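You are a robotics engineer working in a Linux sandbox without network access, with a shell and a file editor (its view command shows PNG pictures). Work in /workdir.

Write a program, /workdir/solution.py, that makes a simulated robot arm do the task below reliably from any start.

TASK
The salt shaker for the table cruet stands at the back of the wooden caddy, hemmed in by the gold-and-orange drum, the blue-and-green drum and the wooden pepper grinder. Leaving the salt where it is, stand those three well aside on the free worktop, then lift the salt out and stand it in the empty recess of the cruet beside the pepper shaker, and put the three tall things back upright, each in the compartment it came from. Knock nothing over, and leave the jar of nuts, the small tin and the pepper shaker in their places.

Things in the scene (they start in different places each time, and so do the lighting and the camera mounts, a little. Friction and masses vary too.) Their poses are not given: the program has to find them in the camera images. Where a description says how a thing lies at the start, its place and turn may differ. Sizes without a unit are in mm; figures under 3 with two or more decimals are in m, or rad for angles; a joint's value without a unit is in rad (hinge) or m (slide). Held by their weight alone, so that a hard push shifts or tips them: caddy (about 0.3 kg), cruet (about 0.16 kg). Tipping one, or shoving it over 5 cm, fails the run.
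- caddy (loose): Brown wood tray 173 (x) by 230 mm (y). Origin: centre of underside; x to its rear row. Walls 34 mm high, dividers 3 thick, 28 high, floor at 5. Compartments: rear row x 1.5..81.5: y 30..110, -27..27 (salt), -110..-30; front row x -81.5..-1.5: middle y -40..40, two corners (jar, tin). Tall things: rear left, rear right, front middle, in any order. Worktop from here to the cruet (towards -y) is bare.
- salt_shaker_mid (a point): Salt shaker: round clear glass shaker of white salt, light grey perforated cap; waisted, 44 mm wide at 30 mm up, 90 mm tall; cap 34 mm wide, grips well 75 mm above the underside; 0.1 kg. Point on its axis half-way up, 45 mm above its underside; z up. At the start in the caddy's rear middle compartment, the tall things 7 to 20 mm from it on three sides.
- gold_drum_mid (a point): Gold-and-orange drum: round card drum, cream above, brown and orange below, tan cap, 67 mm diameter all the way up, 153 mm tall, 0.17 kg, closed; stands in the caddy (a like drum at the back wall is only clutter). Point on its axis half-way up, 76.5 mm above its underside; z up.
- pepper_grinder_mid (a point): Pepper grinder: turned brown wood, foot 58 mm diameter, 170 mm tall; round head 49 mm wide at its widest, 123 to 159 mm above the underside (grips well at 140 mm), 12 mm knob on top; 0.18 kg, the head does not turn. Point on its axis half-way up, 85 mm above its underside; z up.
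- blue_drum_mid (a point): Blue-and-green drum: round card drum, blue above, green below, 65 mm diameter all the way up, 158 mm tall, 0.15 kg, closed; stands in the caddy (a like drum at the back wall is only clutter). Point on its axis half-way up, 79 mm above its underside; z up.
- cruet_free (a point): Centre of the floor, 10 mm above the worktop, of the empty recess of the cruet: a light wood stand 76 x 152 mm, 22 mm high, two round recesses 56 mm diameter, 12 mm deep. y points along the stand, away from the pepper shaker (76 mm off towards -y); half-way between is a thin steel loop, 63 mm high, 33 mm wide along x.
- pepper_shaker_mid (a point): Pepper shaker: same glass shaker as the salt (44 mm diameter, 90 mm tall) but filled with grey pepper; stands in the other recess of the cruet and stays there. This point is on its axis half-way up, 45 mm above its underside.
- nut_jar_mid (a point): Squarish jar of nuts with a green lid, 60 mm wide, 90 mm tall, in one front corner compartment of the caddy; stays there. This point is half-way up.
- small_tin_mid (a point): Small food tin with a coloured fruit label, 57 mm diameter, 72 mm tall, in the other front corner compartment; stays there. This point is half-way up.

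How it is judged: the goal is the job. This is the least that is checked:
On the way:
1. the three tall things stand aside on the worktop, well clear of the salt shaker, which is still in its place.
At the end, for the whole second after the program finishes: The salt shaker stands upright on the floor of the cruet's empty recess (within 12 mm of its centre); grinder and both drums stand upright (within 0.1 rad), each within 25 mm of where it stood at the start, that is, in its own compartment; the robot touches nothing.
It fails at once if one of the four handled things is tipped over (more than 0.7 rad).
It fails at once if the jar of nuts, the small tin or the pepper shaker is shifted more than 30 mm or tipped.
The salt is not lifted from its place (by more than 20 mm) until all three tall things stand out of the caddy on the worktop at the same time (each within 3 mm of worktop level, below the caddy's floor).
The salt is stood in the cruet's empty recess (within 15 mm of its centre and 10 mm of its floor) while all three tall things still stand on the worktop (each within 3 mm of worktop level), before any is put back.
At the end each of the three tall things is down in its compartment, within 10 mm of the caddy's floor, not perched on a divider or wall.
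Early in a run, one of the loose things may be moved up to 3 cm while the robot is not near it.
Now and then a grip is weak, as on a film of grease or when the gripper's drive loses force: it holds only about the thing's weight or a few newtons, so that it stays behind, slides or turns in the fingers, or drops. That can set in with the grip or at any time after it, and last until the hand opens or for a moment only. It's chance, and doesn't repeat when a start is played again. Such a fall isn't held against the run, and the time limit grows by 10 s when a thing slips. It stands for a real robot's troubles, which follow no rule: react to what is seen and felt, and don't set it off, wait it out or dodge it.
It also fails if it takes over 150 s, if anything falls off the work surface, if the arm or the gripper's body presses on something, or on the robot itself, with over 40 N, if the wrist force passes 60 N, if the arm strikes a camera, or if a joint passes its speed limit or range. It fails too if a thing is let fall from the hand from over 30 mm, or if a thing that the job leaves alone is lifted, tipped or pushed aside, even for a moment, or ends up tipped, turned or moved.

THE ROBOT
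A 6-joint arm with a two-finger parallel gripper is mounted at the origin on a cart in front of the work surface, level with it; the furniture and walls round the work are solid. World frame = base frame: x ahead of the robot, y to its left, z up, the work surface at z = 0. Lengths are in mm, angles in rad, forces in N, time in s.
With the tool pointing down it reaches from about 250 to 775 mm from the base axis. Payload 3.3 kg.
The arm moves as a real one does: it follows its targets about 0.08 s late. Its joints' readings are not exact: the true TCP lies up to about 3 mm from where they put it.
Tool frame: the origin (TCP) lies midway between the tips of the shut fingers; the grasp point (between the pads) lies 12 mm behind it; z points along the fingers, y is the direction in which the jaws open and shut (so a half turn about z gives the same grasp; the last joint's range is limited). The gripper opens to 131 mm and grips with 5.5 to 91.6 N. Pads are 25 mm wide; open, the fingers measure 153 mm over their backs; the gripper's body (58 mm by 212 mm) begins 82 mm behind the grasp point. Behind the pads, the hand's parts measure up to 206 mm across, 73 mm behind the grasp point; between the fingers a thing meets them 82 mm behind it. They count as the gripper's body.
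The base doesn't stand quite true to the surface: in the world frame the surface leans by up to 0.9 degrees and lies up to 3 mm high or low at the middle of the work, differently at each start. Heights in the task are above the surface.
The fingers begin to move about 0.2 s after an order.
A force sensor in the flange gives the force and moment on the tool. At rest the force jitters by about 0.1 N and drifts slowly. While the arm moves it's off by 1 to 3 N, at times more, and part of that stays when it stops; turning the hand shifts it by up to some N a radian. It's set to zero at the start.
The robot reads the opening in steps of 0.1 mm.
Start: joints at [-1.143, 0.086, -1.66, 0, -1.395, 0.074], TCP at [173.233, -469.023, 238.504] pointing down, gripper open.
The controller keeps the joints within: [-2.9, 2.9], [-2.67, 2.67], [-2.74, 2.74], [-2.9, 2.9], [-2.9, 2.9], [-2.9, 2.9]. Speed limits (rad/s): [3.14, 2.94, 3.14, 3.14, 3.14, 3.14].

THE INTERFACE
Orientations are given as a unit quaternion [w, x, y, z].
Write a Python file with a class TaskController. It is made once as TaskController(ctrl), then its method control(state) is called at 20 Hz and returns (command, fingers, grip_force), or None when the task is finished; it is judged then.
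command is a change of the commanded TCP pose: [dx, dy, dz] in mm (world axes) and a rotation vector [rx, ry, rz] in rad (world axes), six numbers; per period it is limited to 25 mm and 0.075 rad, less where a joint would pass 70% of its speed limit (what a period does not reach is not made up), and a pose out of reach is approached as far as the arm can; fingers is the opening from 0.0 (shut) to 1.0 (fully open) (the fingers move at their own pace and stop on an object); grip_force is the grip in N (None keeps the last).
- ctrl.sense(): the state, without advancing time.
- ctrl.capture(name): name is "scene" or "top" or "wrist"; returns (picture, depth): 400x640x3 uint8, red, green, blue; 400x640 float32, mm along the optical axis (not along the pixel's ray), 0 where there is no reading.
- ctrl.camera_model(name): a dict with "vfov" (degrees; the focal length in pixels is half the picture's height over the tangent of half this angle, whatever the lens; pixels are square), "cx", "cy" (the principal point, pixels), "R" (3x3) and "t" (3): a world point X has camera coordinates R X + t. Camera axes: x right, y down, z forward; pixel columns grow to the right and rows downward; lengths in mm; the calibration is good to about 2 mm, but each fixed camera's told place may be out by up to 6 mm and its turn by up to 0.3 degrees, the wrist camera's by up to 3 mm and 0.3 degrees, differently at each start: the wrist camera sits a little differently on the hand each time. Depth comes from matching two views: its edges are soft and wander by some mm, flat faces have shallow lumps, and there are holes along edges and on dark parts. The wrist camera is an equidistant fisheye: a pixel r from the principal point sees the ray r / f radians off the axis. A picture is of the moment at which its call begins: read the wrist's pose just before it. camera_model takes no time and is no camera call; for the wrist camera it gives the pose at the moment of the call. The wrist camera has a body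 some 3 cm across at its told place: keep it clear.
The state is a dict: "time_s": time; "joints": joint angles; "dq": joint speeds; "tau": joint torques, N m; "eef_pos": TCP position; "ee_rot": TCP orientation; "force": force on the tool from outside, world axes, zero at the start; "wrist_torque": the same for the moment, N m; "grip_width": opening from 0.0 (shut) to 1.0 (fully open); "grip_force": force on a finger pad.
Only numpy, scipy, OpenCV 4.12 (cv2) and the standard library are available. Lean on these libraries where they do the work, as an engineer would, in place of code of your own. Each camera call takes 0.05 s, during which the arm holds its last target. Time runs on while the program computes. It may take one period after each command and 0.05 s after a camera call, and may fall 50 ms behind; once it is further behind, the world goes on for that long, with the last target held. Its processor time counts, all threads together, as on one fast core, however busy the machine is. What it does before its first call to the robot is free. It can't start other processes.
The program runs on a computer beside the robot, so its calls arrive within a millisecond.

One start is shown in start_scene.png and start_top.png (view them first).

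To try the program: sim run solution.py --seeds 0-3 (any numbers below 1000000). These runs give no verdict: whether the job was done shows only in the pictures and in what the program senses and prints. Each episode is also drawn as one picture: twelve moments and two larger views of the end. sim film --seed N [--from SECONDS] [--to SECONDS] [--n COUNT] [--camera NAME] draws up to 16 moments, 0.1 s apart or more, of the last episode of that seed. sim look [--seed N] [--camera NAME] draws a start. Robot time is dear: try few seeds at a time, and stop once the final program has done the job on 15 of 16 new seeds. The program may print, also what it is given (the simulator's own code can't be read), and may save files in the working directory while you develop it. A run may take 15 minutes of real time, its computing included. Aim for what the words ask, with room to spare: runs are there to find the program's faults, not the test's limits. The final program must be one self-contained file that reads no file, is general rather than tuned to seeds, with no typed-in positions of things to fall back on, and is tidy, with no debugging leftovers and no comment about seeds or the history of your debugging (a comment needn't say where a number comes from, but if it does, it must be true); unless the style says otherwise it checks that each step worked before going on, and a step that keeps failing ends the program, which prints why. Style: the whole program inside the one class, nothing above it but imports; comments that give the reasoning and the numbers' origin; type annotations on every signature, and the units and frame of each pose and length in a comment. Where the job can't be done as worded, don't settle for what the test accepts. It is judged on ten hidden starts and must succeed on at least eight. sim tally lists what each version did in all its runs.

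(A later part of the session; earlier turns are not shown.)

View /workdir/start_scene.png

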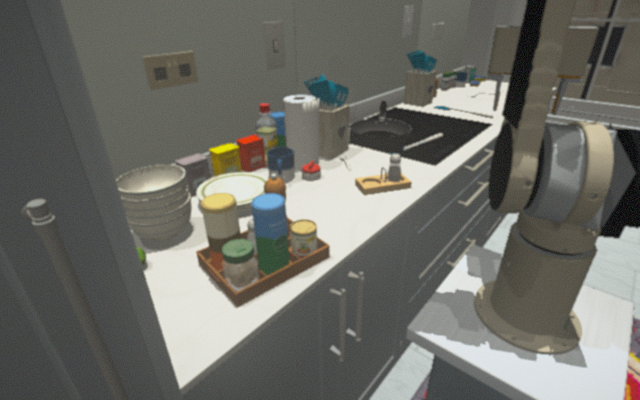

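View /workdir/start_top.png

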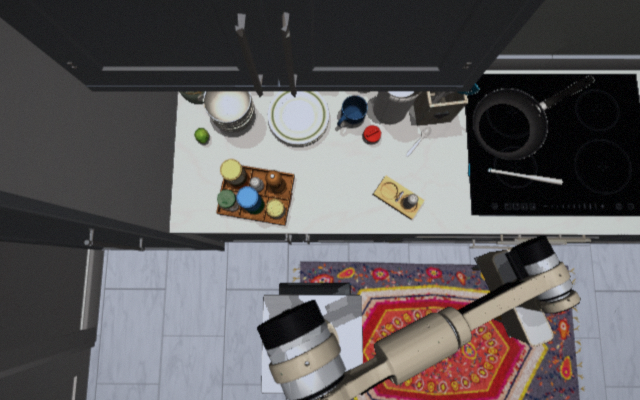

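```bash
cd /workdir; cat > solution.py <<'E'
from types import SimpleNamespace
from typing import Any, Generator, Optional

import cv2
import numpy as np
from scipy.ndimage import grey_dilation
from scipy.optimize import least_squares
from scipy.spatial.distance import cdist
from scipy.spatial.transform import Rotation


class TaskController:
    class Failed(Exception):
        """A step kept failing; the message says why."""

    Steps = Generator[tuple, None, Any]

    PERIOD = 0.05
    STROKE = 131.0
    PITCH = 0.32
    GRIP_BACK = 20.0
    CAMERA_AHEAD = 24.0
    HOVER = 220.0
    FORCE = 30.0
    KINDS = {
        "gold drum": dict(height=153.0, radius=33.5, head=33.5, grip=124.0, band=8.0, ring=(0, 22), ring_z=153.0),
        "blue drum": dict(height=158.0, radius=32.5, head=32.5, grip=124.0, band=8.0, ring=(0, 22), ring_z=158.0),
        "grinder": dict(height=170.0, radius=29.0, head=24.5, grip=132.0, band=19.0, ring=(9, 14), ring_z=157.5),
        "salt": dict(height=90.0, radius=22.0, head=17.0, grip=83.0, band=12.0, ring=(0, 8), ring_z=89.5),
        "pepper": dict(height=90.0, radius=22.0, head=17.0, grip=83.0, band=12.0, ring=(0, 8), ring_z=89.5),
        "jar": dict(height=90.0, radius=35.0, head=28.0, grip=0.0, band=8.0, ring=(0, 18), ring_z=90.0),
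        "tin": dict(height=72.0, radius=28.5, head=28.5, grip=0.0, band=8.0, ring=(0, 18), ring_z=72.0),
    }
    CADDY_HALF = np.array([86.5, 115.0])
    CADDY_WALL, CADDY_FLOOR, RECESS_FLOOR = 34.0, 5.0, 10.0
    CADDY_LINES = np.array([[84, 0, 0, 112.5], [-84, 0, 0, 112.5], [0, 112.5, 84, 0], [0, -112.5, 84, 0],
                            [0, 0, 0, 112.5], [42, 28.5, 42, 0], [42, -28.5, 42, 0],
                            [-42, 41.5, 42, 0], [-42, -41.5, 42, 0]])
    SLOTS = {"right": (41.5, -70.0), "front": (-41.5, 0.0), "left": (41.5, 70.0)}

    def __init__(self, ctrl: Any) -> None:
        self.ctrl = ctrl
        self.rays: dict[str, np.ndarray] = {}
        self.level = Rotation.identity()
        self.origin = np.zeros(3)
        self.camera_shift = np.zeros(3)
        self.things: dict[str, SimpleNamespace] = {}
        self.opening = self.STROKE
        self.force = self.FORCE
        self.yaw = 0.0
        self.state = ctrl.sense()
        self.tcp = np.array(self.state["eef_pos"], float)
        self.rot = Rotation.from_quat(self.state["ee_rot"], scalar_first=True)
        self.job = self._job()

    def control(self, state: dict) -> Optional[tuple]:
        self.state = state
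        try:
            return next(self.job, None)
        except self.Failed as why:
            self._say(f"stopped: {why}")
            return None

    def _say(self, text: str) -> None:
        print(f"{self.state['time_s']:6.1f} s  {text}")

    # ---------------------------------------------------------------- the job

    def _job(self) -> Steps:
        self._overview()
        self._calibrate_wrist()
        yield from self._survey_cruet(level=True)
        yield from self._survey_worktop()
        yield from self._survey_caddy()
        tall = [self.slot_of[s] for s in self.SLOTS]
        for i, thing in enumerate(tall):
            spot = self._parking_spots(tall[i:])[0]
            yield from self._transfer(thing, np.append(spot, 0.0))
            if i < 2:
                yield from self._survey_cruet()
                yield from self._survey_caddy()
        yield from self._survey_cruet()
        yield from self._transfer(self.things["salt"], np.append(self.recess, self.RECESS_FLOOR))
        for thing in reversed(tall):
            yield from self._survey_caddy()
            goal = self._from_caddy(np.array(self.SLOTS[thing.slot]))
            yield from self._transfer(thing, np.append(goal, self.CADDY_FLOOR))
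        yield from self._survey_caddy()
        self._say("done")

    def _transfer(self, thing: SimpleNamespace, goal: np.ndarray) -> Steps:
        for attempt in range(5):
            yield from self._inspect(thing)
            if np.hypot(*(thing.base - goal)[:2]) < 10 and abs(thing.base[2] - goal[2]) < 4:
                self._say(f"{thing.name} stands {np.round(thing.base - goal, 1)} from its goal")
                return
            yield from self._pick(thing)
            yield from self._carry(thing, goal)
            yield from self._release(thing)
        raise self.Failed(f"the {thing.name} would not go to its place")

    def _inspect(self, thing: SimpleNamespace) -> Steps:
        self.opening = 2 * thing.head + 22
        for _ in range(3):
            yield from self._move(np.append(thing.base[:2], self.HOVER), thing.yaw)
            points, _ = yield from self._look(thing.base[:2])
            seen = self._locate(points, thing, thing.base, 45.0, 15.0)
            if seen is None:
                continue
            shift = np.hypot(*(seen.base - thing.base)[:2])
            thing.base, thing.lean = seen.base, seen.lean
            self._say(f"see {thing.name} {seen.base.round(1)} shift {shift:.1f} lean {seen.lean.round(3)} r {seen.r:.1f}")
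            if shift < 12:
                return
        raise self.Failed(f"the {thing.name} is not standing where it should")

    def _pick(self, thing: SimpleNamespace) -> Steps:
        yield from self._move(np.append(thing.base[:2], self.HOVER))
        yield from self._move(thing.base + [0, 0, thing.grip], speed=200.0)
        yield from self._wait(0.15)
        self.opening, self.force = 0.0, self.FORCE
        yield from self._fingers_settle()
        self.width = self.state["grip_width"] * self.STROKE
        self.hang = thing.base - self._hand()
        self._feel(thing)
        self._say(f"grip {self.width:.1f} {self.state['grip_force']:.1f} N hang {self.hang.round(1)}")

    def _feel(self, thing: SimpleNamespace) -> bool:
        self.state = self.ctrl.sense()
        hand = self._hand()
        points, _ = self._wrist_points(2)
        seen = self._locate(points, thing, hand + self.hang, 8.0, 25.0)
        self.seen = seen
        if seen is not None:
            self.hang = seen.base - hand
        return seen is not None

    def _carry(self, thing: SimpleNamespace, goal: np.ndarray) -> Steps:
        route = self._route(thing, thing.base, goal)
        self._say(f"route {np.linalg.norm(np.diff(route, axis=0), axis=1).sum():.0f} mm, heights {route[[0, 10, 20, -1], 2].round()}")
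        for leg in (np.array([thing.base, route[0]]), route, np.array([route[-1], goal + [0, 0, 7]])):
            path = np.vstack([self._hand(True), leg[1:] - self.hang])
            for point in self._timed(path, 190.0, 600.0, 2 * self.PERIOD):
                yield self._command(point)
                self._feel(thing)
            self._say(f"hang {self.hang.round(1)} lean {self.seen and self.seen.lean.round(3)} w {self.state['grip_width'] * 131:.1f} F {self.state['grip_force']:.1f}")
        yield from self._wait(0.25)
        rest = self.state["force"][2]
        point = self._hand(True)
        while point[2] + self.hang[2] > goal[2] - 6 and self.state["force"][2] - rest < 2.0:
            point = point - [0, 0, 0.7]
            yield self._command(point)
        self._say(f"touch at {(self._hand() + self.hang - goal).round(1)}")
        thing.base = self._hand() + self.hang

    def _release(self, thing: SimpleNamespace) -> Steps:
        self.opening = 2 * thing.head + 16
        yield from self._fingers_settle()
        yield from self._move(np.append(self._hand(True)[:2], self.HOVER), speed=200.0)

    # ---------------------------------------------------------------- motion

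    def _attitude(self, yaw: float) -> Rotation:
        return self.level * Rotation.from_euler("xyz", [np.pi, -self.PITCH, yaw])

    def _hand(self, commanded: bool = False) -> np.ndarray:
        tcp = self.tcp if commanded else self.state["eef_pos"]
        return self.level.inv().apply(tcp - self.rot.apply([0, 0, self.GRIP_BACK]) - self.origin)

    def _command(self, point: np.ndarray, rot: Optional[Rotation] = None) -> tuple:
        rot = self.rot if rot is None else rot
        tcp = self.level.apply(point) + self.origin + rot.apply([0, 0, self.GRIP_BACK])
        step = np.append(tcp - self.tcp, (rot * self.rot.inv()).as_rotvec())
        self.tcp, self.rot = tcp, rot
        return step, self.opening / self.STROKE, self.force

    def _wait(self, seconds: float) -> Steps:
        for _ in range(round(seconds / self.PERIOD)):
            yield np.zeros(6), self.opening / self.STROKE, self.force

    def _fingers_settle(self) -> Steps:
        yield from self._wait(0.3)
        for _ in range(30):
            before = self.state["grip_width"]
            yield from self._wait(0.1)
            if abs(self.state["grip_width"] - before) * self.STROKE < 0.25:
                return

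    @staticmethod
    def _ramp(length: float, speed: float, accel: float, period: float) -> np.ndarray:
        speed = min(speed, np.sqrt(max(length, 1e-6) * accel))
        total = length / speed + speed / accel
        count = max(int(np.ceil(total / period)), 1)
        t = (np.arange(count) + 0.5) * total / count
        steps = np.minimum(speed, accel * np.minimum(t, total - t))
        return np.cumsum(steps) / steps.sum()

    def _timed(self, path: np.ndarray, speed: float, accel: float, period: float) -> np.ndarray:
        along = np.append(0, np.cumsum(np.linalg.norm(np.diff(path, axis=0), axis=1)))
        at = self._ramp(along[-1], speed, accel, period) * along[-1]
        return np.column_stack([np.interp(at, along, axis) for axis in path.T])

    def _move(self, point: np.ndarray, yaw: Optional[float] = None, speed: float = 380.0) -> Steps:
        self.yaw = self.yaw if yaw is None else yaw
        start, rot = self._hand(True), self.rot
        turn = (self._attitude(self.yaw) * rot.inv()).as_rotvec()
        length = max(np.linalg.norm(point - start), 380.0 * np.linalg.norm(turn))
        for u in self._ramp(length, speed, 1200.0, self.PERIOD):
            yield self._command(start + u * (point - start), Rotation.from_rotvec(u * turn) * rot)

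    # ---------------------------------------------------------------- planning

    @staticmethod
    def _turn(angle: float) -> np.ndarray:
        return np.array([[np.cos(angle), -np.sin(angle)], [np.sin(angle), np.cos(angle)]])

    def _from_caddy(self, xy: np.ndarray) -> np.ndarray:
        return xy @ self._turn(self.caddy[2]).T + self.caddy[:2]

    def _box_gap(self, xy: np.ndarray, pose: np.ndarray, half: np.ndarray) -> np.ndarray:
        local = (xy - pose[:2]) @ self._turn(pose[2])
        return np.linalg.norm(np.maximum(np.abs(local) - half, 0), axis=-1)

    def _clear_height(self, thing: SimpleNamespace, xy: np.ndarray, margin: float) -> np.ndarray:
        """Lowest height of the held thing's underside at each xy at which it and the hand touch nothing."""
        side = thing.head + 8
        parts = [(0, 0, thing.radius, -thing.grip)]
        parts += [(dx, s * side, 17, dz) for s in (-1, 1) for dx, dz in ((4, -23), (-14, 20))]
        parts += [(-23, dy, 40, 54) for dy in (-80, -40, 0, 40, 80)]
        others = [t for t in self.things.values() if t is not thing]
        centres = np.array([t.base[:2] for t in others] + [self.cruet[:2]])
        radii = np.array([t.radius for t in others] + [17.0])
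        tops = np.array([t.base[2] + t.height for t in others] + [63.0])
        flat = xy.reshape(-1, 2)
        need = np.zeros(len(flat))
        for dx, dy, radius, dz in parts:
            lift = tops - thing.grip - dz
            if (lift > 0).any():
                gap = cdist(flat + self._turn(thing.yaw) @ [dx, dy], centres[lift > 0]) - radii[lift > 0] - radius
                need = np.maximum(need, np.where(gap < margin, lift[lift > 0], 0).max(axis=1))
        for pose, half, top in ((self.caddy, self.CADDY_HALF, self.CADDY_WALL), (self.cruet, np.array([38.0, 76.0]), 22.0)):
            need = np.maximum(need, top * (self._box_gap(flat, pose, half) < thing.radius + margin))
        return need.reshape(xy.shape[:-1])

    def _route(self, thing: SimpleNamespace, start: np.ndarray, goal: np.ndarray) -> np.ndarray:
        a, b = start[:2], goal[:2]
        angles = np.arange(12) * np.pi / 6
        arms = np.vstack([np.zeros(2)] + [n * np.column_stack([np.cos(angles), np.sin(angles)]) for n in (90, 190)])
        toward = (b - a) / max(np.linalg.norm(b - a), 1e-6)
        first, second = a + arms[arms @ toward > -30], b + arms[arms @ toward < 30]
        u = np.linspace(0, 1, 41)[:, None]
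        curves = ((1 - u) ** 3 * a + 3 * u * (1 - u) ** 2 * first[:, None, None]
                  + 3 * u ** 2 * (1 - u) * second[None, :, None] + u ** 3 * b).reshape(-1, len(u), 2)
        low = np.minimum(np.minimum(a, b), [self.edge_x + 45, -np.inf]) - 1
        high = np.maximum(np.maximum(a, b), [self.back_x, self.wall_y - 150]) + 1
        curves = curves[((curves >= low) & (curves <= high)).all(axis=(1, 2))]
        need = self._clear_height(thing, curves, 6.0)
        steps = np.linalg.norm(np.diff(curves, axis=1), axis=2)
        cost = steps.sum(axis=1) + 4 * need.max(axis=1) + (steps * need[:, 1:]).sum(axis=1) / 50
        best = curves[np.argmin(cost)]
        along = np.append(0, np.cumsum(steps[np.argmin(cost)]))
        at = np.linspace(0, along[-1], 61)
        xy = np.column_stack([np.interp(at, along, axis) for axis in best.T])
        z = grey_dilation(self._clear_height(thing, xy, 6.0), 5) + 14
        z = np.minimum(np.maximum.accumulate(z), np.maximum.accumulate(z[::-1])[::-1])
        z = (z[None] - 0.9 * np.abs(at[:, None] - at[None])).max(axis=1)
        return np.column_stack([xy, z])

    def _parking_spots(self, waiting: list) -> np.ndarray:
        salt = self.things["salt"].base[:2]
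        grid = np.mgrid[self.edge_x + 58:self.back_x - 8:16, self.recess[1] - 40:salt[1]:16].reshape(2, -1).T
        lane = np.linspace(salt, self.recess, 30)
        parked = [t.base[:2] for t in self.slot_of.values() if not any(t is w for w in waiting)]
        # shortfalls
        short = np.maximum(75 - self._box_gap(grid, self.caddy, self.CADDY_HALF), 0)
        short += np.maximum(85 - self._box_gap(grid, self.cruet, np.array([38.0, 76.0])), 0)
        short += np.maximum(200 - np.linalg.norm(grid - salt, axis=1), 0)
        short += np.maximum(40 + 34 - self._box_gap(grid, np.array([self.recess[0] - 23, self.recess[1], self.caddy[2]]), np.array([29.0, 106.0])), 0)
        if parked:
            short += np.maximum(115 - cdist(grid, parked), 0).sum(axis=1)
        cost = 10 * short + np.maximum(85 - cdist(grid, lane).min(axis=1), 0) + 0.05 * np.linalg.norm(grid - salt, axis=1)
        cost += 0.3 * np.maximum(self.edge_x + 90 - grid[:, 0], 0)
        keep = np.argsort(cost)[:140]
        grid, cost = grid[keep], cost[keep]
        pair = 10 * np.maximum(115 - cdist(grid, grid), 0)
        total = cost
        if len(waiting) > 1:
            total = cost[:, None] + cost[None] + pair
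        if len(waiting) > 2:
            total = total[:, :, None] + cost + pair[:, None, :] + pair[None]
        spots = grid[list(np.unravel_index(np.argmin(total), total.shape))]
        self._say(f"spots {spots.round().tolist()} cost {total.min():.0f}")
        return spots[np.argsort(spots[:, 1] - 0.3 * spots[:, 0])]

    # ---------------------------------------------------------------- seeing

    def _capture(self, name: str) -> tuple[np.ndarray, np.ndarray, np.ndarray, np.ndarray]:
        model = self.ctrl.camera_model(name)
        picture, depth = self.ctrl.capture(name)
        if name not in self.rays:
            focal = depth.shape[0] / 2 / np.tan(np.radians(model["vfov"]) / 2)
            v, u = np.indices(depth.shape)
            x, y = (u - model["cx"]) / focal, (v - model["cy"]) / focal
            off_axis = np.maximum(np.hypot(x, y), 1e-9)
            stretch = np.tan(off_axis) / off_axis if name == "wrist" else 1.0
            self.rays[name] = np.dstack([x * stretch, y * stretch, np.ones_like(x)]).astype(np.float32)
        depth = cv2.medianBlur(depth, 3)
        jump = cv2.morphologyEx(depth, cv2.MORPH_GRADIENT, np.ones((3, 3), np.uint8))
        depth[jump > 0.07 * depth] = 0
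        return picture, depth, np.asarray(model["R"]).T, -np.asarray(model["R"]).T @ model["t"]

    def _tool_points(self, stride: int) -> tuple[np.ndarray, np.ndarray, Rotation, np.ndarray]:
        self.state = self.ctrl.sense()
        rot, tcp = Rotation.from_quat(self.state["ee_rot"], scalar_first=True), self.state["eef_pos"]
        picture, depth, axes, eye = self._capture("wrist")
        picture, depth, rays = (a[::stride, ::stride] for a in (picture, depth, self.rays["wrist"]))
        valid = depth > 0
        back = rot.inv().as_matrix()
        points = (rays[valid] * depth[valid, None]) @ (back @ axes).T + back @ (eye - tcp) + self.camera_shift
        return points, picture[valid], rot, tcp

    def _wrist_points(self, stride: int) -> tuple[np.ndarray, np.ndarray]:
        points, colours, rot, tcp = self._tool_points(stride)
        x, y, z = np.abs(points[:, 0]), np.abs(points[:, 1]), points[:, 2]
        jaw = self.state["grip_width"] * self.STROKE / 2
        keep = (z > -80) & ~((z < 10) & (x < 18) & (y > jaw - 2) & (y < jaw + 25))
        back = self.level.inv()
        return points[keep] @ (back * rot).as_matrix().T + back.apply(tcp - self.origin), colours[keep]

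    def _calibrate_wrist(self) -> None:
        points = np.vstack([self._tool_points(1)[0] for _ in range(2)])
        x, y, z = points.T
        pad = (np.abs(x) < 7) & (z > -42) & (z < -8) & (np.abs(np.abs(y) - self.STROKE / 2) < 9)
        if min((y[pad] > 0).sum(), (y[pad] < 0).sum()) < 30:
            raise self.Failed("the wrist camera does not see both pads")
        self.camera_shift[1] = -(np.median(y[pad & (y > 0)]) + np.median(y[pad & (y < 0)])) / 2
        self._say(f"camera shift {self.camera_shift[1]:.2f}")

    def _look(self, xy: np.ndarray, level: bool = False) -> Steps:
        yield from self._wait(0.25)
        points, colours = self._wrist_points(1)
        near = (np.abs(points[:, :2] - xy).max(axis=1) < 220) & (points[:, 0] > self.edge_x + 15) & (np.abs(points[:, 2]) < 14)
        ground = points[near & (self._box_gap(points[:, :2], self.caddy, self.CADDY_HALF) > 15)][::20]
        if len(ground) < 100:
            raise self.Failed("the wrist camera does not see the worktop")
        if level:
            rows = np.column_stack([ground[:, :2] - xy, np.ones(len(ground))])
            a, b, c = least_squares(lambda p: rows @ p - ground[:, 2], np.zeros(3), loss="cauchy").x
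            tilt, pivot = Rotation.from_rotvec([b, -a, 0]), np.append(xy, 0)
            shift = pivot + [0, 0, c] - tilt.apply(pivot)
            self._say(f"level {a:.4f} {b:.4f} {c:.1f}")
        else:
            tilt, shift = Rotation.identity(), np.array([0, 0, np.median(ground[:, 2])])
        self.origin = self.origin + self.level.apply(shift)
        self.level = self.level * tilt
        return (points - shift) @ tilt.as_matrix(), colours

    def _overview(self) -> None:
        picture, depth, axes, eye = self._capture("top")
        cloud = (self.rays["top"] * depth[..., None]) @ axes.T + eye
        x, y, z = np.moveaxis(cloud, -1, 0)
        valid = depth > 0
        ahead = valid & (x > 250) & (np.abs(y) < 250)
        self.edge_x = np.percentile(x[ahead & (np.abs(z) < 15)], 0.5)
        cupboard_x = np.percentile(x[ahead & (x > 450) & (z > 450)], 0.5)
        self.wall_y = np.percentile(y[valid & (x > self.edge_x) & (x < cupboard_x - 20) & (y > 0) & (z > 250)], 2)
        self.back_x = cupboard_x + 35
        area = valid & (x > self.edge_x - 30) & (x < cupboard_x + 60) & (y < self.wall_y - 30) & (np.hypot(x, y) < 775)
        hue, saturation, value = cv2.split(cv2.cvtColor(picture, cv2.COLOR_RGB2HSV))
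        tall = self._blobs(area & (z > 125) & (z < 195), cloud, 40)[:3]
        if len(tall) < 2:
            raise self.Failed("the top camera does not find the tall things")
        centre = np.mean([np.median(b[:, :2], axis=0) for b in tall], axis=0) - [12, 0]
        self.caddy = np.append(centre, 0.0)
        wood = self._blobs(area & (z > 0) & (z < 45) & (hue > 5) & (hue < 32) & (saturation > 65) & (value > 60) & (y < centre[1] - 190), cloud, 150)
        if not wood:
            raise self.Failed("the top camera does not find the cruet")
        self.cruet = np.append(cv2.minAreaRect(wood[0][:, :2].astype(np.float32))[0], 0.0)
        self.recess = self.cruet[:2]
        self._say(f"edge {self.edge_x:.0f} cupboard {cupboard_x:.0f} wall {self.wall_y:.0f} caddy {centre.round()} cruet {self.recess.round()}")

    @staticmethod
    def _blobs(mask: np.ndarray, cloud: np.ndarray, least: int) -> list[np.ndarray]:
        count, labels, stats, _ = cv2.connectedComponentsWithStats(mask.astype(np.uint8))
        sizes = stats[:, cv2.CC_STAT_AREA]
        return [cloud[labels == i] for i in sorted(range(1, count), key=lambda i: -sizes[i]) if sizes[i] >= least]

    @staticmethod
    def _patch(points: np.ndarray, near: np.ndarray, least: float) -> np.ndarray:
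        """Mask of the connected patch of points, of at least `least` mm^2, whose centre is nearest."""
        if len(points) == 0:
            return np.zeros(0, bool)
        corner = points[:, :2].min(axis=0)
        cells = ((points[:, :2] - corner) / 2.5).astype(int)
        image = np.zeros(cells.max(axis=0) + 1, np.uint8)
        image[tuple(cells.T)] = 1
        count, labels, stats, middles = cv2.connectedComponentsWithStats(image)
        distance = np.linalg.norm(middles[:, ::-1] * 2.5 + corner - near, axis=1)
        big = [i for i in range(1, count) if stats[i, cv2.CC_STAT_AREA] * 2.5 ** 2 >= least]
        return labels[tuple(cells.T)] == min(big, key=lambda i: distance[i], default=-1)

    @staticmethod
    def _circle(xy: np.ndarray, radius: float) -> tuple[np.ndarray, float]:
        centre = (xy.min(axis=0) + xy.max(axis=0)) / 2
        offset = xy - centre
        sector = ((np.arctan2(offset[:, 1], offset[:, 0]) + np.pi) * 36 / (2 * np.pi)).astype(int) % 36
        order = np.lexsort((-np.hypot(*offset.T), sector))
        rim = xy[order[np.unique(sector[order], return_index=True)[1]]]
        fit = least_squares(lambda p: np.hypot(*(rim - p[:2]).T) - p[2], np.append(centre, radius - 1),
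                            loss="cauchy", f_scale=0.8, xtol=1e-4, max_nfev=15).x
        return fit[:2], fit[2]

    def _locate(self, points: np.ndarray, thing: SimpleNamespace, base: np.ndarray, reach: float, rise: float) -> Optional[SimpleNamespace]:
        top = base[2] + thing.ring_z
        points = points[(points[:, 2] > top - rise - thing.band) & (points[:, 2] < top + rise + 13)]
        points = points[np.hypot(*(points[:, :2] - base[:2]).T) < thing.head + reach]
        area = np.pi * thing.head ** 2
        head = points[self._patch(points, base[:2], 0.3 * area)]
        if len(head) < 30:
            return None
        top = np.percentile(head[:, 2], 80)
        head = head[head[:, 2] > top - thing.band]
        centre, radius = self._circle(head[:, :2], thing.head)
        offset = head[:, :2] - centre
        distance = np.hypot(*offset.T)
        ring = (distance >= thing.ring[0]) & (distance <= thing.ring[1])
        if abs(radius - thing.head) > 5 or ring.sum() < 10:
            return None
        a, b, z = np.linalg.lstsq(np.column_stack([offset[ring], np.ones(ring.sum())]), head[ring, 2], rcond=None)[0]
        return SimpleNamespace(base=np.append(centre, z - thing.ring_z), lean=-np.array([a, b]), r=radius)

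    def _new_thing(self, name: str, xy: np.ndarray, floor: float) -> SimpleNamespace:
        self.things[name] = SimpleNamespace(name=name, base=np.append(xy, floor), yaw=0.0, **self.KINDS[name])
        return self.things[name]

    def _survey_worktop(self) -> Steps:
        middle = (self.caddy[:2] + self.cruet[:2]) / 2
        yield from self._move(np.append(middle, self.HOVER), 0.0)
        points, _ = yield from self._look(middle, level=True)
        xy = points[:, :2]
        clutter = ((points[:, 2] > 15) & (xy[:, 0] > middle[0]) & (xy[:, 1] > self.recess[1] - 60) & (xy[:, 1] < self.wall_y - 60)
                   & (self._box_gap(xy, self.caddy, self.CADDY_HALF) > 50) & (np.hypot(*(xy - self.cruet[:2]).T) > 105))
        if clutter.sum() > 100:
            self.back_x = min(self.back_x, np.sort(xy[clutter, 0])[50] - 46)
        self._say(f"back {self.back_x:.0f}")

    def _survey_cruet(self, level: bool = False) -> Steps:
        self.opening = self.STROKE
        for _ in range(3):
            aim = self.recess.copy()
            yield from self._move(np.append(aim - [self.CAMERA_AHEAD + 15, 0], self.HOVER), 0.0)
            points, _ = yield from self._look(aim, level)
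            points = points[np.hypot(*(points[:, :2] - self.cruet[:2]).T) < 130]
            board = points[np.abs(points[:, 2] - 22) < 4.5]
            board = board[self._patch(board, self.cruet[:2], 2500)]
            if len(board) < 500:
                continue
            centre, size, angle = cv2.minAreaRect(board[:, :2].astype(np.float32))
            if np.abs(np.sort(size) - [76, 152]).max() > 12:
                self._say(f"cruet size {size}")
                continue
            centre, angle = np.array(centre), np.radians(angle) + (np.pi / 2 if size[0] > size[1] else 0)
            shaker = points[(np.abs(points[:, 2] - 95) < 10) & (np.hypot(*(points[:, :2] - centre).T) < 60)]
            if len(shaker) < 30:
                continue
            if (np.median(shaker[:, :2], axis=0) - centre) @ self._turn(angle)[:, 1] > 0:
                angle += np.pi
            along = 38 * self._turn(angle)[:, 1]
            self.cruet, self.recess = np.append(centre, angle), centre + along
            self._new_thing("pepper", centre - along, self.RECESS_FLOOR)
            floor = points[(np.abs(points[:, 2] - 10) < 6) & (np.hypot(*(points[:, :2] - self.recess).T) < 33)]
            if len(floor) < 200:
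                continue
            self.recess, radius = self._circle(floor[:, :2], 28.0)
            self._say(f"cruet {self.cruet.round(2)} size {np.round(size)} recess {self.recess.round(1)} r {radius:.1f} vs box {(self.recess - centre - along).round(1)}")
            if abs(radius - 28) < 3:
                return
        raise self.Failed("the cruet's empty recess is not to be seen")

    def _line_gap(self, local: np.ndarray) -> np.ndarray:
        beyond = np.maximum(np.abs(local[..., None, :] - self.CADDY_LINES[:, :2]) - self.CADDY_LINES[:, 2:], 0)
        return np.sqrt((beyond ** 2).sum(axis=-1).min(axis=-1))

    def _fit_caddy(self, points: np.ndarray, first: bool) -> Optional[np.ndarray]:
        rim = points[(points[:, 2] > 22) & (points[:, 2] < 38) & (self._box_gap(points[:, :2], self.caddy, self.CADDY_HALF) < 50), :2]
        if len(rim) < 200:
            return None
        rim = rim[::max(len(rim) // 600, 1)]
        model = cv2.GaussianBlur((self._line_gap(np.moveaxis(np.mgrid[-100:101:2, -130:131:2], 0, -1)) < 2.6).astype(np.float32), (0, 0), 1)
        best = (-1.0, self.caddy)
        for angle in self.caddy[2] + np.arange(-0.45, 0.46, 0.03):
            local = (rim - self.caddy[:2]) @ self._turn(angle)
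            image = np.histogram2d(*local.T, bins=(np.arange(-141, 142, 2), np.arange(-171, 172, 2)))[0]
            _, score, _, (col, row) = cv2.minMaxLoc(cv2.matchTemplate(np.minimum(image, 1).astype(np.float32), model, cv2.TM_CCORR))
            if score > best[0]:
                best = (score, np.append(self.caddy[:2] + self._turn(angle) @ [2 * row - 40, 2 * col - 40], angle))
        fit = least_squares(lambda p: self._line_gap((rim - p[:2]) @ self._turn(p[2])), best[1],
                            loss="cauchy", f_scale=2.5, x_scale=[1, 1, 0.01], xtol=1e-5, max_nfev=20)
        self._say(f"caddy {fit.x.round(3)} inliers {np.mean(fit.fun < 4):.2f} of {len(rim)}")
        return fit.x if np.mean(fit.fun < 4) > 0.4 else None

    def _survey_caddy(self) -> Steps:
        self.opening = self.STROKE
        first = "salt" not in self.things
        for _ in range(4):
            before = self.caddy
            yield from self._move(np.append(before[:2] - [self.CAMERA_AHEAD + 45, 0], self.HOVER), 0.0)
            points, colours = yield from self._look(before[:2])
            pose = self._fit_caddy(points, first)
            if pose is None:
                continue
            inside = [t for t in self.things.values() if self._box_gap(t.base[:2], before, self.CADDY_HALF) == 0]
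            self.caddy = pose
            for thing in inside:
                thing.base[:2] = self._from_caddy((thing.base[:2] - before[:2]) @ self._turn(before[2]))
            if np.hypot(*(pose - before)[:2]) < 20 and (not first or self._name_things(points, colours)):
                return
        raise self.Failed("the caddy and its contents are not to be made out")

    def _name_things(self, points: np.ndarray, colours: np.ndarray) -> bool:
        found = {}
        places = {**self.SLOTS, "salt": (35.0, 0.0), "corner 1": (-41.5, 76.5), "corner 2": (-41.5, -76.5)}
        for slot, local in places.items():
            xy = self._from_caddy(np.array(local))
            on = (np.hypot(*(points[:, :2] - xy).T) < 22) & (points[:, 2] > 60)
            if on.sum() < 30:
                return False
            top = np.percentile(points[on, 2], 80)
            red, _, blue = np.median(colours[on & (points[:, 2] > top - 10)], axis=0)
            if slot in self.SLOTS:
                head = (np.hypot(*(points[:, :2] - xy).T) < 44) & (points[:, 2] > top - 8)
                wide = self._circle(points[head, :2], 30.0)[1] > 27.5
                name = "grinder" if not wide else "blue drum" if blue > red else "gold drum"
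            else:
                name = "salt" if slot == "salt" else "jar" if top > 86 else "tin"
            thing = self._new_thing(name, xy, self.CADDY_FLOOR)
            seen = self._locate(points, thing, thing.base, 18.0, 6.0)
            self._say(f"{slot}: {name} top {top:.1f} {seen and ((seen.base[:2] - self.caddy[:2]) @ self._turn(self.caddy[2])).round(1)} z {seen and seen.base[2].round(1)} r {seen and seen.r.round(1)}")
            if seen is not None:
                thing.base = seen.base
            thing.slot = slot
            thing.yaw = max(self.caddy[2], 0.35) if slot == "left" else self.caddy[2]
            found[slot] = thing
        self.slot_of = {slot: found[slot] for slot in self.SLOTS}
        return len({t.name for t in found.values()}) == 6
E
cat > dbg.py <<'E'

import pickle as _pk, time as _t, traceback as _tb
_Base = TaskController
class TaskController(_Base):
    def __init__(s, ctrl):
        s.L=[];s.V=[];s.H=[];s.T=[];s.cpu=[]
        super().__init__(ctrl)
    def _say(s,t):
        s.T.append((s.state['time_s'],t));super()._say(t)
    def _look(s,*a,**k):
        r=yield from super()._look(*a,**k)
        s.V.append((s.state['time_s'],r[0].astype(np.float32),r[1]));return r
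    def _feel(s,th,*a,**k):
        r=super()._feel(th,*a,**k)
        s.H.append((s.state['time_s'],th.name,s.hang.copy(),s.seen and s.seen.lean,s._hand(),s.state['grip_width']*131,s.state['grip_force'],s.state['force'].copy()));return r
    def control(s,st):
        s.L.append((st,s.opening))
        try: r=super().control(st)
        except Exception: print(_tb.format_exc());r=None
        if r is None:
            n='d/r_%d_%d.pkl'%(s.caddy[0],s.caddy[1]);print(n);_pk.dump(dict(L=s.L,V=s.V,H=s.H,T=s.T),open(n,'wb'))
        return r
E
cat solution.py dbg.py > dev.py; time sim run dev.py --seeds 0-1
```

```text
seed 0: stopped at 76.19 s: the program stopped with an error, or used up its computing time (76.19 s, 0.14 s of it while the program computed)
  peaks (forces smoothed over 0.04 s; joint_speed as a share of its limit): {'wrist_N': 20.92, 'joint_speed': 0.55}
  printed:
    Traceback (most recent call last):
      File "/workdir/dev.py", line 566, in control
        n='d/r_%d_%d.pkl'%(s.caddy[0],s.caddy[1]);print(n);_pk.dump(dict(L=s.L,V=s.V,H=s.H,T=s.T),open(n,'wb'))
                                                           ~~~~~~~~^^^^^^^^^^^^^^^^^^^^^^^^^^^^^^^^^^^^^^^^^^^^
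    OSError: [Errno 27] File too large
       0.0 s  edge 358 cupboard 577 wall 471 caddy [452. 164.] cruet [ 475. -302.]
       0.1 s  camera shift 0.15
       2.0 s  level 0.0007 0.0184 0.1
       2.0 s  cruet [ 468.51 -298.47    0.5 ] size [ 77. 152.] recess [ 449.5 -266.2] r 27.6 vs box [-0.8 -1. ]
       3.2 s  level -0.0028 -0.0001 -2.9
       3.2 s  back 598
       4.5 s  caddy [ 4.48675e+02  1.74050e+02 -1.98000e-01] inliers 0.83 of 619
       4.5 s  right: grinder top 162.9 [ 39.1 -68.1] z 5.0 r 22.0
       4.5 s  front: blue drum top 163.3 [-35.1   0.1] z 5.1 r 31.3
       4.5 s  left: gold drum top 157.9 [42.4 66.8] z 4.7 r 33.3
       4.5 s  salt: salt top 93.2 [26.4  2.2] z 3.8 r 15.4
       4.5 s  corner 1: tin top 74.6 [-42.4  75.5] z 2.3 r 27.5
       4.5 s  corner 2: jar top 95.7 [-41.2 -75.9] z 5.3 r 27.5
       4.5 s  spots [[576.0, -2.0], [544.0, -114.0], [576.0, -226.0]] cost 45
       5.6 s  see grinder [476.6  98.7   4.4] shift 3.1 lean [0.021 0.004] r 22.6
       7.1 s  grip 46.9 30.1 N hang [  -0.    -0.  -132.5]
       7.1 s  route 354 mm, heights [48. 48. 33. 14.]
       7.7 s  hang [   0.6   -0.2 -132.6] lean [ 0.047 -0.023] w 46.9 F 30.0
       9.9 s  hang [   0.2    0.2 -132.6] lean [ 0.041 -0.009] w 46.9 F 30.0
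      10.2 s  hang [   0.4    0.2 -132.6] lean [ 0.046 -0.012] w 46.9 F 30.0
      10.8 s  touch at [ 0.4 -0.1  3.7]
      12.3 s  see grinder [ 575.1 -226.4   -0.8] shift 1.5 lean [ 0.007 -0.008] r 22.7
      12.3 s  grinder stands [-1.1 -0.2 -0.8] from its goal
      13.4 s  cruet [ 467.54 -299.04    0.51] size [ 78. 154.] recess [ 449.  -265.3] r 28.0 vs box [-0.2  0.5]
      15.2 s  caddy [ 4.48168e+02  1.73726e+02 -2.05000e-01] inliers 0.88 of 727
      15.2 s  spots [[576.0, -1.0], [544.0, -113.0]] cost 28
      16.1 s  see blue drum [414.  181.3   4.8] shift 0.3 lean [0.002 0.001] r 31.2
      17.5 s  grip 64.0 30.0 N hang [   0.9   -0.  -125.1]
      17.5 s  route 364 mm, heights [108. 109. 104.  14.]
      18.4 s  hang [   1.     0.2 -125.1] lean [0.005 0.007] w 64.0 F 30.0
      20.7 s  hang [ 1.200e+00  1.000e-01 -1.251e+02] lean [0.009 0.006] w 64.0 F 30.0
      21.0 s  hang [   0.9    0.  -125.1] lean [0.001 0.007] w 64.0 F 30.0
      21.6 s  touch at [-0.  -0.6  3.8]
      23.2 s  see blue drum [ 5.422e+02 -1.134e+02 -4.000e-01] shift 2.0 lean [0.002 0.   ] r 31.1
      23.2 s  blue drum stands [-2.  -0.  -0.4] from its goal
      24.4 s  cruet [ 467.94 -298.43    0.53] size [ 77. 154.] recess [ 449.1 -265.9] r 27.8 vs box [ 0.3 -0.2]
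      26.2 s  caddy [ 4.48495e+02  1.73996e+02 -2.01000e-01] inliers 0.88 of 672
      26.2 s  spots [[576.0, -2.0]] cost 10
      27.2 s  see gold drum [502.4 231.5   5.2] shift 1.1 lean [0.005 0.002] r 32.3
      28.6 s  grip 66.1 30.0 N hang [   1.9    1.  -124.2]
      28.6 s  route 270 mm, heights [48. 48. 48. 14.]
      29.2 s  hang [   1.7    0.8 -124.2] lean [-0.001  0.006] w 66.1 F 30.0
      31.0 s  hang [   1.7    0.9 -124.2] lean [0.003 0.009] w 66.1 F 30.0
      31.3 s  hang [   1.9    0.9 -124.2] lean [0.004 0.007] w 66.1 F 30.0
      32.0 s  touch at [ 0.4 -0.5  3.1]
      33.6 s  see gold drum [ 5.756e+02 -2.500e+00 -2.000e-01] shift 1.0 lean [0.004 0.   ] r 32.1
      33.6 s  gold drum stands [-0.6 -0.6 -0.2] from its goal
      35.1 s  cruet [ 468.32 -299.02    0.52] size [ 77. 154.] recess [ 449.1 -265.3] r 27.8 vs box [-0.2  0.9]
      36.9 s  see salt [476.6 171.6   3.9] shift 1.9 lean [-0.016  0.012] r 15.3
      38.6 s  grip 33.0 30.0 N hang [  1.1  -0.3 -82. ]
      38.6 s  route 452 mm, heights [48. 48. 48. 77.]
      39.2 s  hang [  1.2  -0.4 -82.1] lean [ 0.015 -0.003] w 33.0 F 30.0
      41.9 s  hang [  1.4  -0.2 -82.2] lean [0.014 0.017] w 33.0 F 30.0
      42.6 s  hang [  1.5  -0.3 -82.1] lean [ 0.038 -0.011] w 33.0 F 30.0
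      43.3 s  touch at [ 0.4 -1.   3.8]
      45.0 s  see salt [ 449.1 -264.3    8.4] shift 1.9 lean [0.024 0.032] r 15.4
      45.0 s  salt stands [ 0.   0.9 -1.6] from its goal
      46.8 s  caddy [ 4.48002e+02  1.73505e+02 -2.02000e-01] inliers 0.89 of 628
      48.2 s  see gold drum [ 5.754e+02 -2.400e+00 -2.000e-01] shift 0.2 lean [ 0.001 -0.001] r 32.3
      49.7 s  grip 66.1 30.0 N hang [   0.8    0.8 -125.1]
      49.7 s  route 271 mm, heights [14. 14. 14. 48.]
      50.1 s  hang [   1.1    0.5 -125.1] lean [0.01  0.003] w 66.1 F 30.0
      51.9 s  hang [   0.7    0.7 -125.1] lean [0.006 0.006] w 66.1 F 30.0
      52.4 s  hang [   0.6    0.7 -125.1] lean [0.009 0.005] w 66.1 F 30.0
      53.5 s  touch at [ 0.7 -0.2 -2.9]
      55.1 s  see gold drum [502.5 233.9   5.1] shift 1.0 lean [0.005 0.003] r 32.1
      55.1 s  gold drum stands [-0.2  0.2  0.1] from its goal
      56.1 s  caddy [ 4.48502e+02  1.74116e+02 -2.07000e-01] inliers 0.88 of 640
      57.6 s  see blue drum [ 5.423e+02 -1.137e+02 -4.000e-01] shift 0.3 lean [-0.001 -0.001] r 31.4
      59.1 s  grip 63.9 30.0 N hang [   1.5   -0.2 -125.6]
      59.1 s  route 370 mm, heights [14. 14. 43. 48.]
      59.5 s  hang [ 1.300e+00 -1.000e-01 -1.255e+02] lean [0.012 0.   ] w 63.9 F 30.0
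      61.8 s  hang [   1.     0.3 -125.6] lean [0.008 0.004] w 63.9 F 30.0
      62.3 s  hang [   1.3   -0.  -125.6] lean [0.005 0.003] w 63.9 F 30.0
      63.5 s  touch at [ 0.4 -0.2 -4. ]
      65.1 s  see blue drum [406.7 183.9   4.9] shift 2.3 lean [0.002 0.003] r 31.0
      65.1 s  blue drum stands [-1.2  1.3 -0.1] from its goal
      66.0 s  caddy [ 4.48031e+02  1.74098e+02 -2.03000e-01] inliers 0.86 of 664
      67.8 s  see grinder [ 575.  -226.1   -0.8] shift 0.3 lean [0.009 0.017] r 23.0
      69.3 s  grip 46.9 30.0 N hang [ 1.000e-01  1.000e-01 -1.335e+02]
      69.3 s  route 354 mm, heights [14. 14. 14. 48.]
      69.7 s  hang [ 8.000e-01  1.000e-01 -1.334e+02] lean [ 0.052 -0.012] w 46.9 F 29.9
      71.9 s  hang [ 3.000e-01 -1.000e-01 -1.334e+02] lean [ 0.041 -0.008] w 46.9 F 29.9
      72.4 s  hang [   0.4    0.2 -133.4] lean [ 0.041 -0.007] w 46.9 F 29.9
      73.6 s  touch at [ 0.3 -0.2 -4.7]
      75.2 s  see grinder [473.3  97.4   4.3] shift 1.7 lean [-0.01   0.003] r 22.7
      75.2 s  grinder stands [-1.3  0.3 -0.7] from its goal
      76.1 s  caddy [ 4.48348e+02  1.73357e+02 -2.02000e-01] inliers 0.83 of 763
      76.1 s  done
    d/r_448_173.pkl
seed 1: stopped at 77.53 s: the program stopped with an error, or used up its computing time (77.53 s, 0.13 s of it while the program computed)
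  peaks (forces smoothed over 0.04 s; joint_speed as a share of its limit): {'wrist_N': 24.16, 'joint_speed': 0.53}
  printed:
    Traceback (most recent call last):
      File "/workdir/dev.py", line 566, in control
        n='d/r_%d_%d.pkl'%(s.caddy[0],s.caddy[1]);print(n);_pk.dump(dict(L=s.L,V=s.V,H=s.H,T=s.T),open(n,'wb'))
                                                           ~~~~~~~~^^^^^^^^^^^^^^^^^^^^^^^^^^^^^^^^^^^^^^^^^^^^
    OSError: [Errno 27] File too large
       0.0 s  edge 354 cupboard 580 wall 484 caddy [441. 240.] cruet [ 450. -260.]
       0.1 s  camera shift 2.89
       2.0 s  level -0.0126 0.0065 -1.6
       2.0 s  cruet [ 449.25 -264.72    0.64] size [ 78. 153.] recess [ 425.9 -233.7] r 27.7 vs box [-0.5  0.6]
       3.3 s  level -0.0029 -0.0006 -2.4
       3.3 s  back 598
       4.7 s  caddy [4.45071e+02 2.33351e+02 1.63000e-01] inliers 0.85 of 632
       4.7 s  right: grinder top 164.3 [ 36.5 -62.8] z 5.5 r 22.3
       4.7 s  front: blue drum top 163.9 [-38.1  -0.5] z 5.7 r 31.5
       4.7 s  left: gold drum top 158.5 [41.9 64.1] z 5.3 r 33.5
       4.7 s  salt: salt top 93.3 [28.8  1.5] z 4.3 r 15.6
       4.7 s  corner 1: tin top 74.9 [-41.5  75.8] z 2.6 r 27.6
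       4.7 s  corner 2: jar top 96.2 [-39.3 -75. ] z 5.8 r 27.9
       4.7 s  spots [[572.0, 62.0], [540.0, -50.0], [572.0, -162.0]] cost 46
       5.8 s  see grinder [494.  178.1   5.4] shift 2.8 lean [-0.012 -0.018] r 23.1
       7.2 s  grip 47.1 30.0 N hang [   1.2    0.4 -131.8]
       7.2 s  route 363 mm, heights [48. 48. 32. 14.]
       7.8 s  hang [   1.2    0.4 -131.9] lean [0.047 0.001] w 47.1 F 30.0
      10.1 s  hang [   1.5    0.4 -131.9] lean [ 0.044 -0.002] w 47.1 F 30.0
      10.4 s  hang [   1.3    0.5 -131.9] lean [0.036 0.001] w 47.1 F 30.0
      11.1 s  touch at [-0.1 -0.1  3.7]
      12.6 s  see grinder [ 571.5 -161.8    0. ] shift 0.6 lean [ 0.004 -0.015] r 22.8
      12.6 s  grinder stands [-0.7 -0.2  0. ] from its goal
      13.8 s  cruet [ 449.36 -264.62    0.65] size [ 78. 152.] recess [ 425.7 -234.2] r 27.3 vs box [-0.7  0.1]
      15.6 s  caddy [4.44706e+02 2.33887e+02 1.65000e-01] inliers 0.91 of 603
      15.6 s  spots [[572.0, 62.0], [540.0, -50.0]] cost 25
      16.4 s  see blue drum [407.1 227.5   5.6] shift 0.4 lean [0.005 0.002] r 31.3
      17.8 s  grip 63.9 30.0 N hang [   0.3    0.5 -123.7]
      17.8 s  route 345 mm, heights [110. 110. 110.  14.]
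      18.7 s  hang [  -0.4    0.4 -123.7] lean [-0.     0.006] w 63.9 F 30.0
      20.9 s  hang [-1.000e-01  5.000e-01 -1.237e+02] lean [0.001 0.009] w 63.9 F 30.0
      21.2 s  hang [   0.3    0.7 -123.7] lean [0.003 0.01 ] w 63.9 F 30.0
      21.9 s  touch at [ 0.8 -0.2  3.9]
      23.5 s  see blue drum [ 5.397e+02 -5.060e+01  3.000e-01] shift 1.3 lean [ 0.002 -0.   ] r 31.2
      23.5 s  blue drum stands [-0.5 -0.3  0.3] from its goal
      24.7 s  cruet [ 449.05 -264.39    0.66] size [ 77. 152.] recess [ 425.6 -234.3] r 27.8 vs box [-0.3  0. ]
      26.6 s  caddy [4.44889e+02 2.33625e+02 1.64000e-01] inliers 0.87 of 718
      26.6 s  spots [[572.0, 62.0]] cost 10
      27.6 s  see gold drum [474.9 304.1   5.7] shift 0.9 lean [0.002 0.004] r 32.3
      29.0 s  grip 65.9 30.0 N hang [   1.4    0.9 -124.1]
      29.0 s  route 331 mm, heights [48. 48. 48. 14.]
      29.6 s  hang [   1.     0.8 -124.1] lean [0.003 0.004] w 65.9 F 30.0
      31.7 s  hang [   1.3    0.7 -124.1] lean [0.004 0.005] w 65.9 F 30.0
      32.0 s  hang [   0.7    0.6 -124.1] lean [0.002 0.005] w 65.9 F 30.0
      32.7 s  touch at [-0.1 -0.7  3.3]
      34.3 s  see gold drum [5.716e+02 6.130e+01 3.000e-01] shift 0.6 lean [ 0.001 -0.001] r 32.5
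      34.3 s  gold drum stands [-0.6 -0.4  0.3] from its goal
      35.9 s  cruet [ 448.76 -265.01    0.66] size [ 78. 153.] recess [ 425.8 -234.2] r 27.7 vs box [0.4 0.8]
      37.8 s  see salt [475.1 239.4   4.5] shift 2.1 lean [ 0.025 -0.046] r 15.6
      39.5 s  grip 32.7 29.9 N hang [  0.7  -0.1 -81.8]
      39.5 s  route 492 mm, heights [48. 48. 48. 77.]
      40.1 s  hang [  0.7  -0.2 -81.9] lean [ 0.057 -0.005] w 32.7 F 29.9
      43.1 s  hang [  0.8  -0.  -81.9] lean [0.042 0.015] w 32.7 F 29.9
      43.8 s  hang [  0.8  -0.1 -81.9] lean [ 0.043 -0.007] w 32.7 F 29.9
      44.5 s  touch at [ 0.3 -0.4  3.5]
      46.3 s  see salt [ 425.5 -233.2    8.9] shift 1.6 lean [ 0.    -0.025] r 15.7
      46.3 s  salt stands [-0.4  1.  -1.1] from its goal
      48.2 s  caddy [4.44570e+02 2.32842e+02 1.63000e-01] inliers 0.90 of 686
      49.5 s  see gold drum [5.715e+02 6.120e+01 3.000e-01] shift 0.2 lean [-0.001 -0.002] r 32.6
      51.0 s  grip 65.9 30.0 N hang [ 3.000e-01  1.000e-01 -1.249e+02]
      51.0 s  route 318 mm, heights [14. 14. 14. 48.]
      51.4 s  hang [   1.1    0.5 -124.9] lean [0.009 0.003] w 65.9 F 30.0
      53.4 s  hang [   1.1    0.7 -125. ] lean [0.005 0.004] w 65.9 F 30.0
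      53.9 s  hang [   1.3    0.9 -125. ] lean [0.006 0.006] w 65.9 F 30.0
      54.9 s  touch at [ 0.8  0.1 -1.5]
      56.5 s  see gold drum [473.  308.9   5.6] shift 2.0 lean [0.002 0.003] r 32.5
      56.5 s  gold drum stands [-1.2  0.3  0.6] from its goal
      57.5 s  caddy [4.44805e+02 2.32887e+02 1.65000e-01] inliers 0.88 of 695
      59.0 s  see blue drum [ 5.397e+02 -5.060e+01  3.000e-01] shift 0.1 lean [-0.003 -0.003] r 31.4
      60.5 s  grip 63.9 30.0 N hang [   0.4    0.2 -125.2]
      60.5 s  route 383 mm, heights [14. 14. 32. 50.]
      60.9 s  hang [   0.2    0.6 -125.2] lean [0.011 0.002] w 63.9 F 30.0
      63.3 s  hang [  -0.5    0.4 -125.2] lean [0.008 0.007] w 63.9 F 30.0
      63.9 s  hang [  -0.     0.8 -125.2] lean [0.006 0.007] w 63.9 F 30.0
      65.0 s  touch at [ 1.2  0.4 -2.1]
      66.6 s  see blue drum [403.7 226.5   5.6] shift 1.4 lean [0.002 0.001] r 31.2
      66.6 s  blue drum stands [-0.2  0.4  0.6] from its goal
      67.4 s  caddy [4.44961e+02 2.33564e+02 1.60000e-01] inliers 0.89 of 699
      69.2 s  see grinder [ 5.712e+02 -1.620e+02  1.000e-01] shift 0.4 lean [0.002 0.004] r 23.0
      70.7 s  grip 47.1 30.0 N hang [   0.5    0.4 -132.7]
      70.7 s  route 354 mm, heights [14. 14. 14. 48.]
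      71.1 s  hang [ 3.000e-01  1.000e-01 -1.328e+02] lean [0.03  0.002] w 47.1 F 30.0
      73.3 s  hang [   0.6    0.3 -132.7] lean [ 0.044 -0.   ] w 47.1 F 30.0
      73.8 s  hang [   0.9    0.5 -132.8] lean [0.064 0.002] w 47.1 F 30.0
      74.9 s  touch at [ 0.4 -0.1 -2.8]
      76.5 s  see grinder [496.1 171.    5.3] shift 1.4 lean [-0.003 -0.002] r 22.8
      76.5 s  grinder stands [-1.  -0.1  0.3] from its goal
      77.5 s  caddy [4.45103e+02 2.32927e+02 1.62000e-01] inliers 0.83 of 791
      77.5 s  done
    d/r_445_232.pkl
seed 0 drawn, picture: /workdir/pics/film_11_0.png
seed 1 drawn, picture: /workdir/pics/film_11_1.png
2 run

real	4m11.878s
user	0m0.024s
sys	0m0.010s
```

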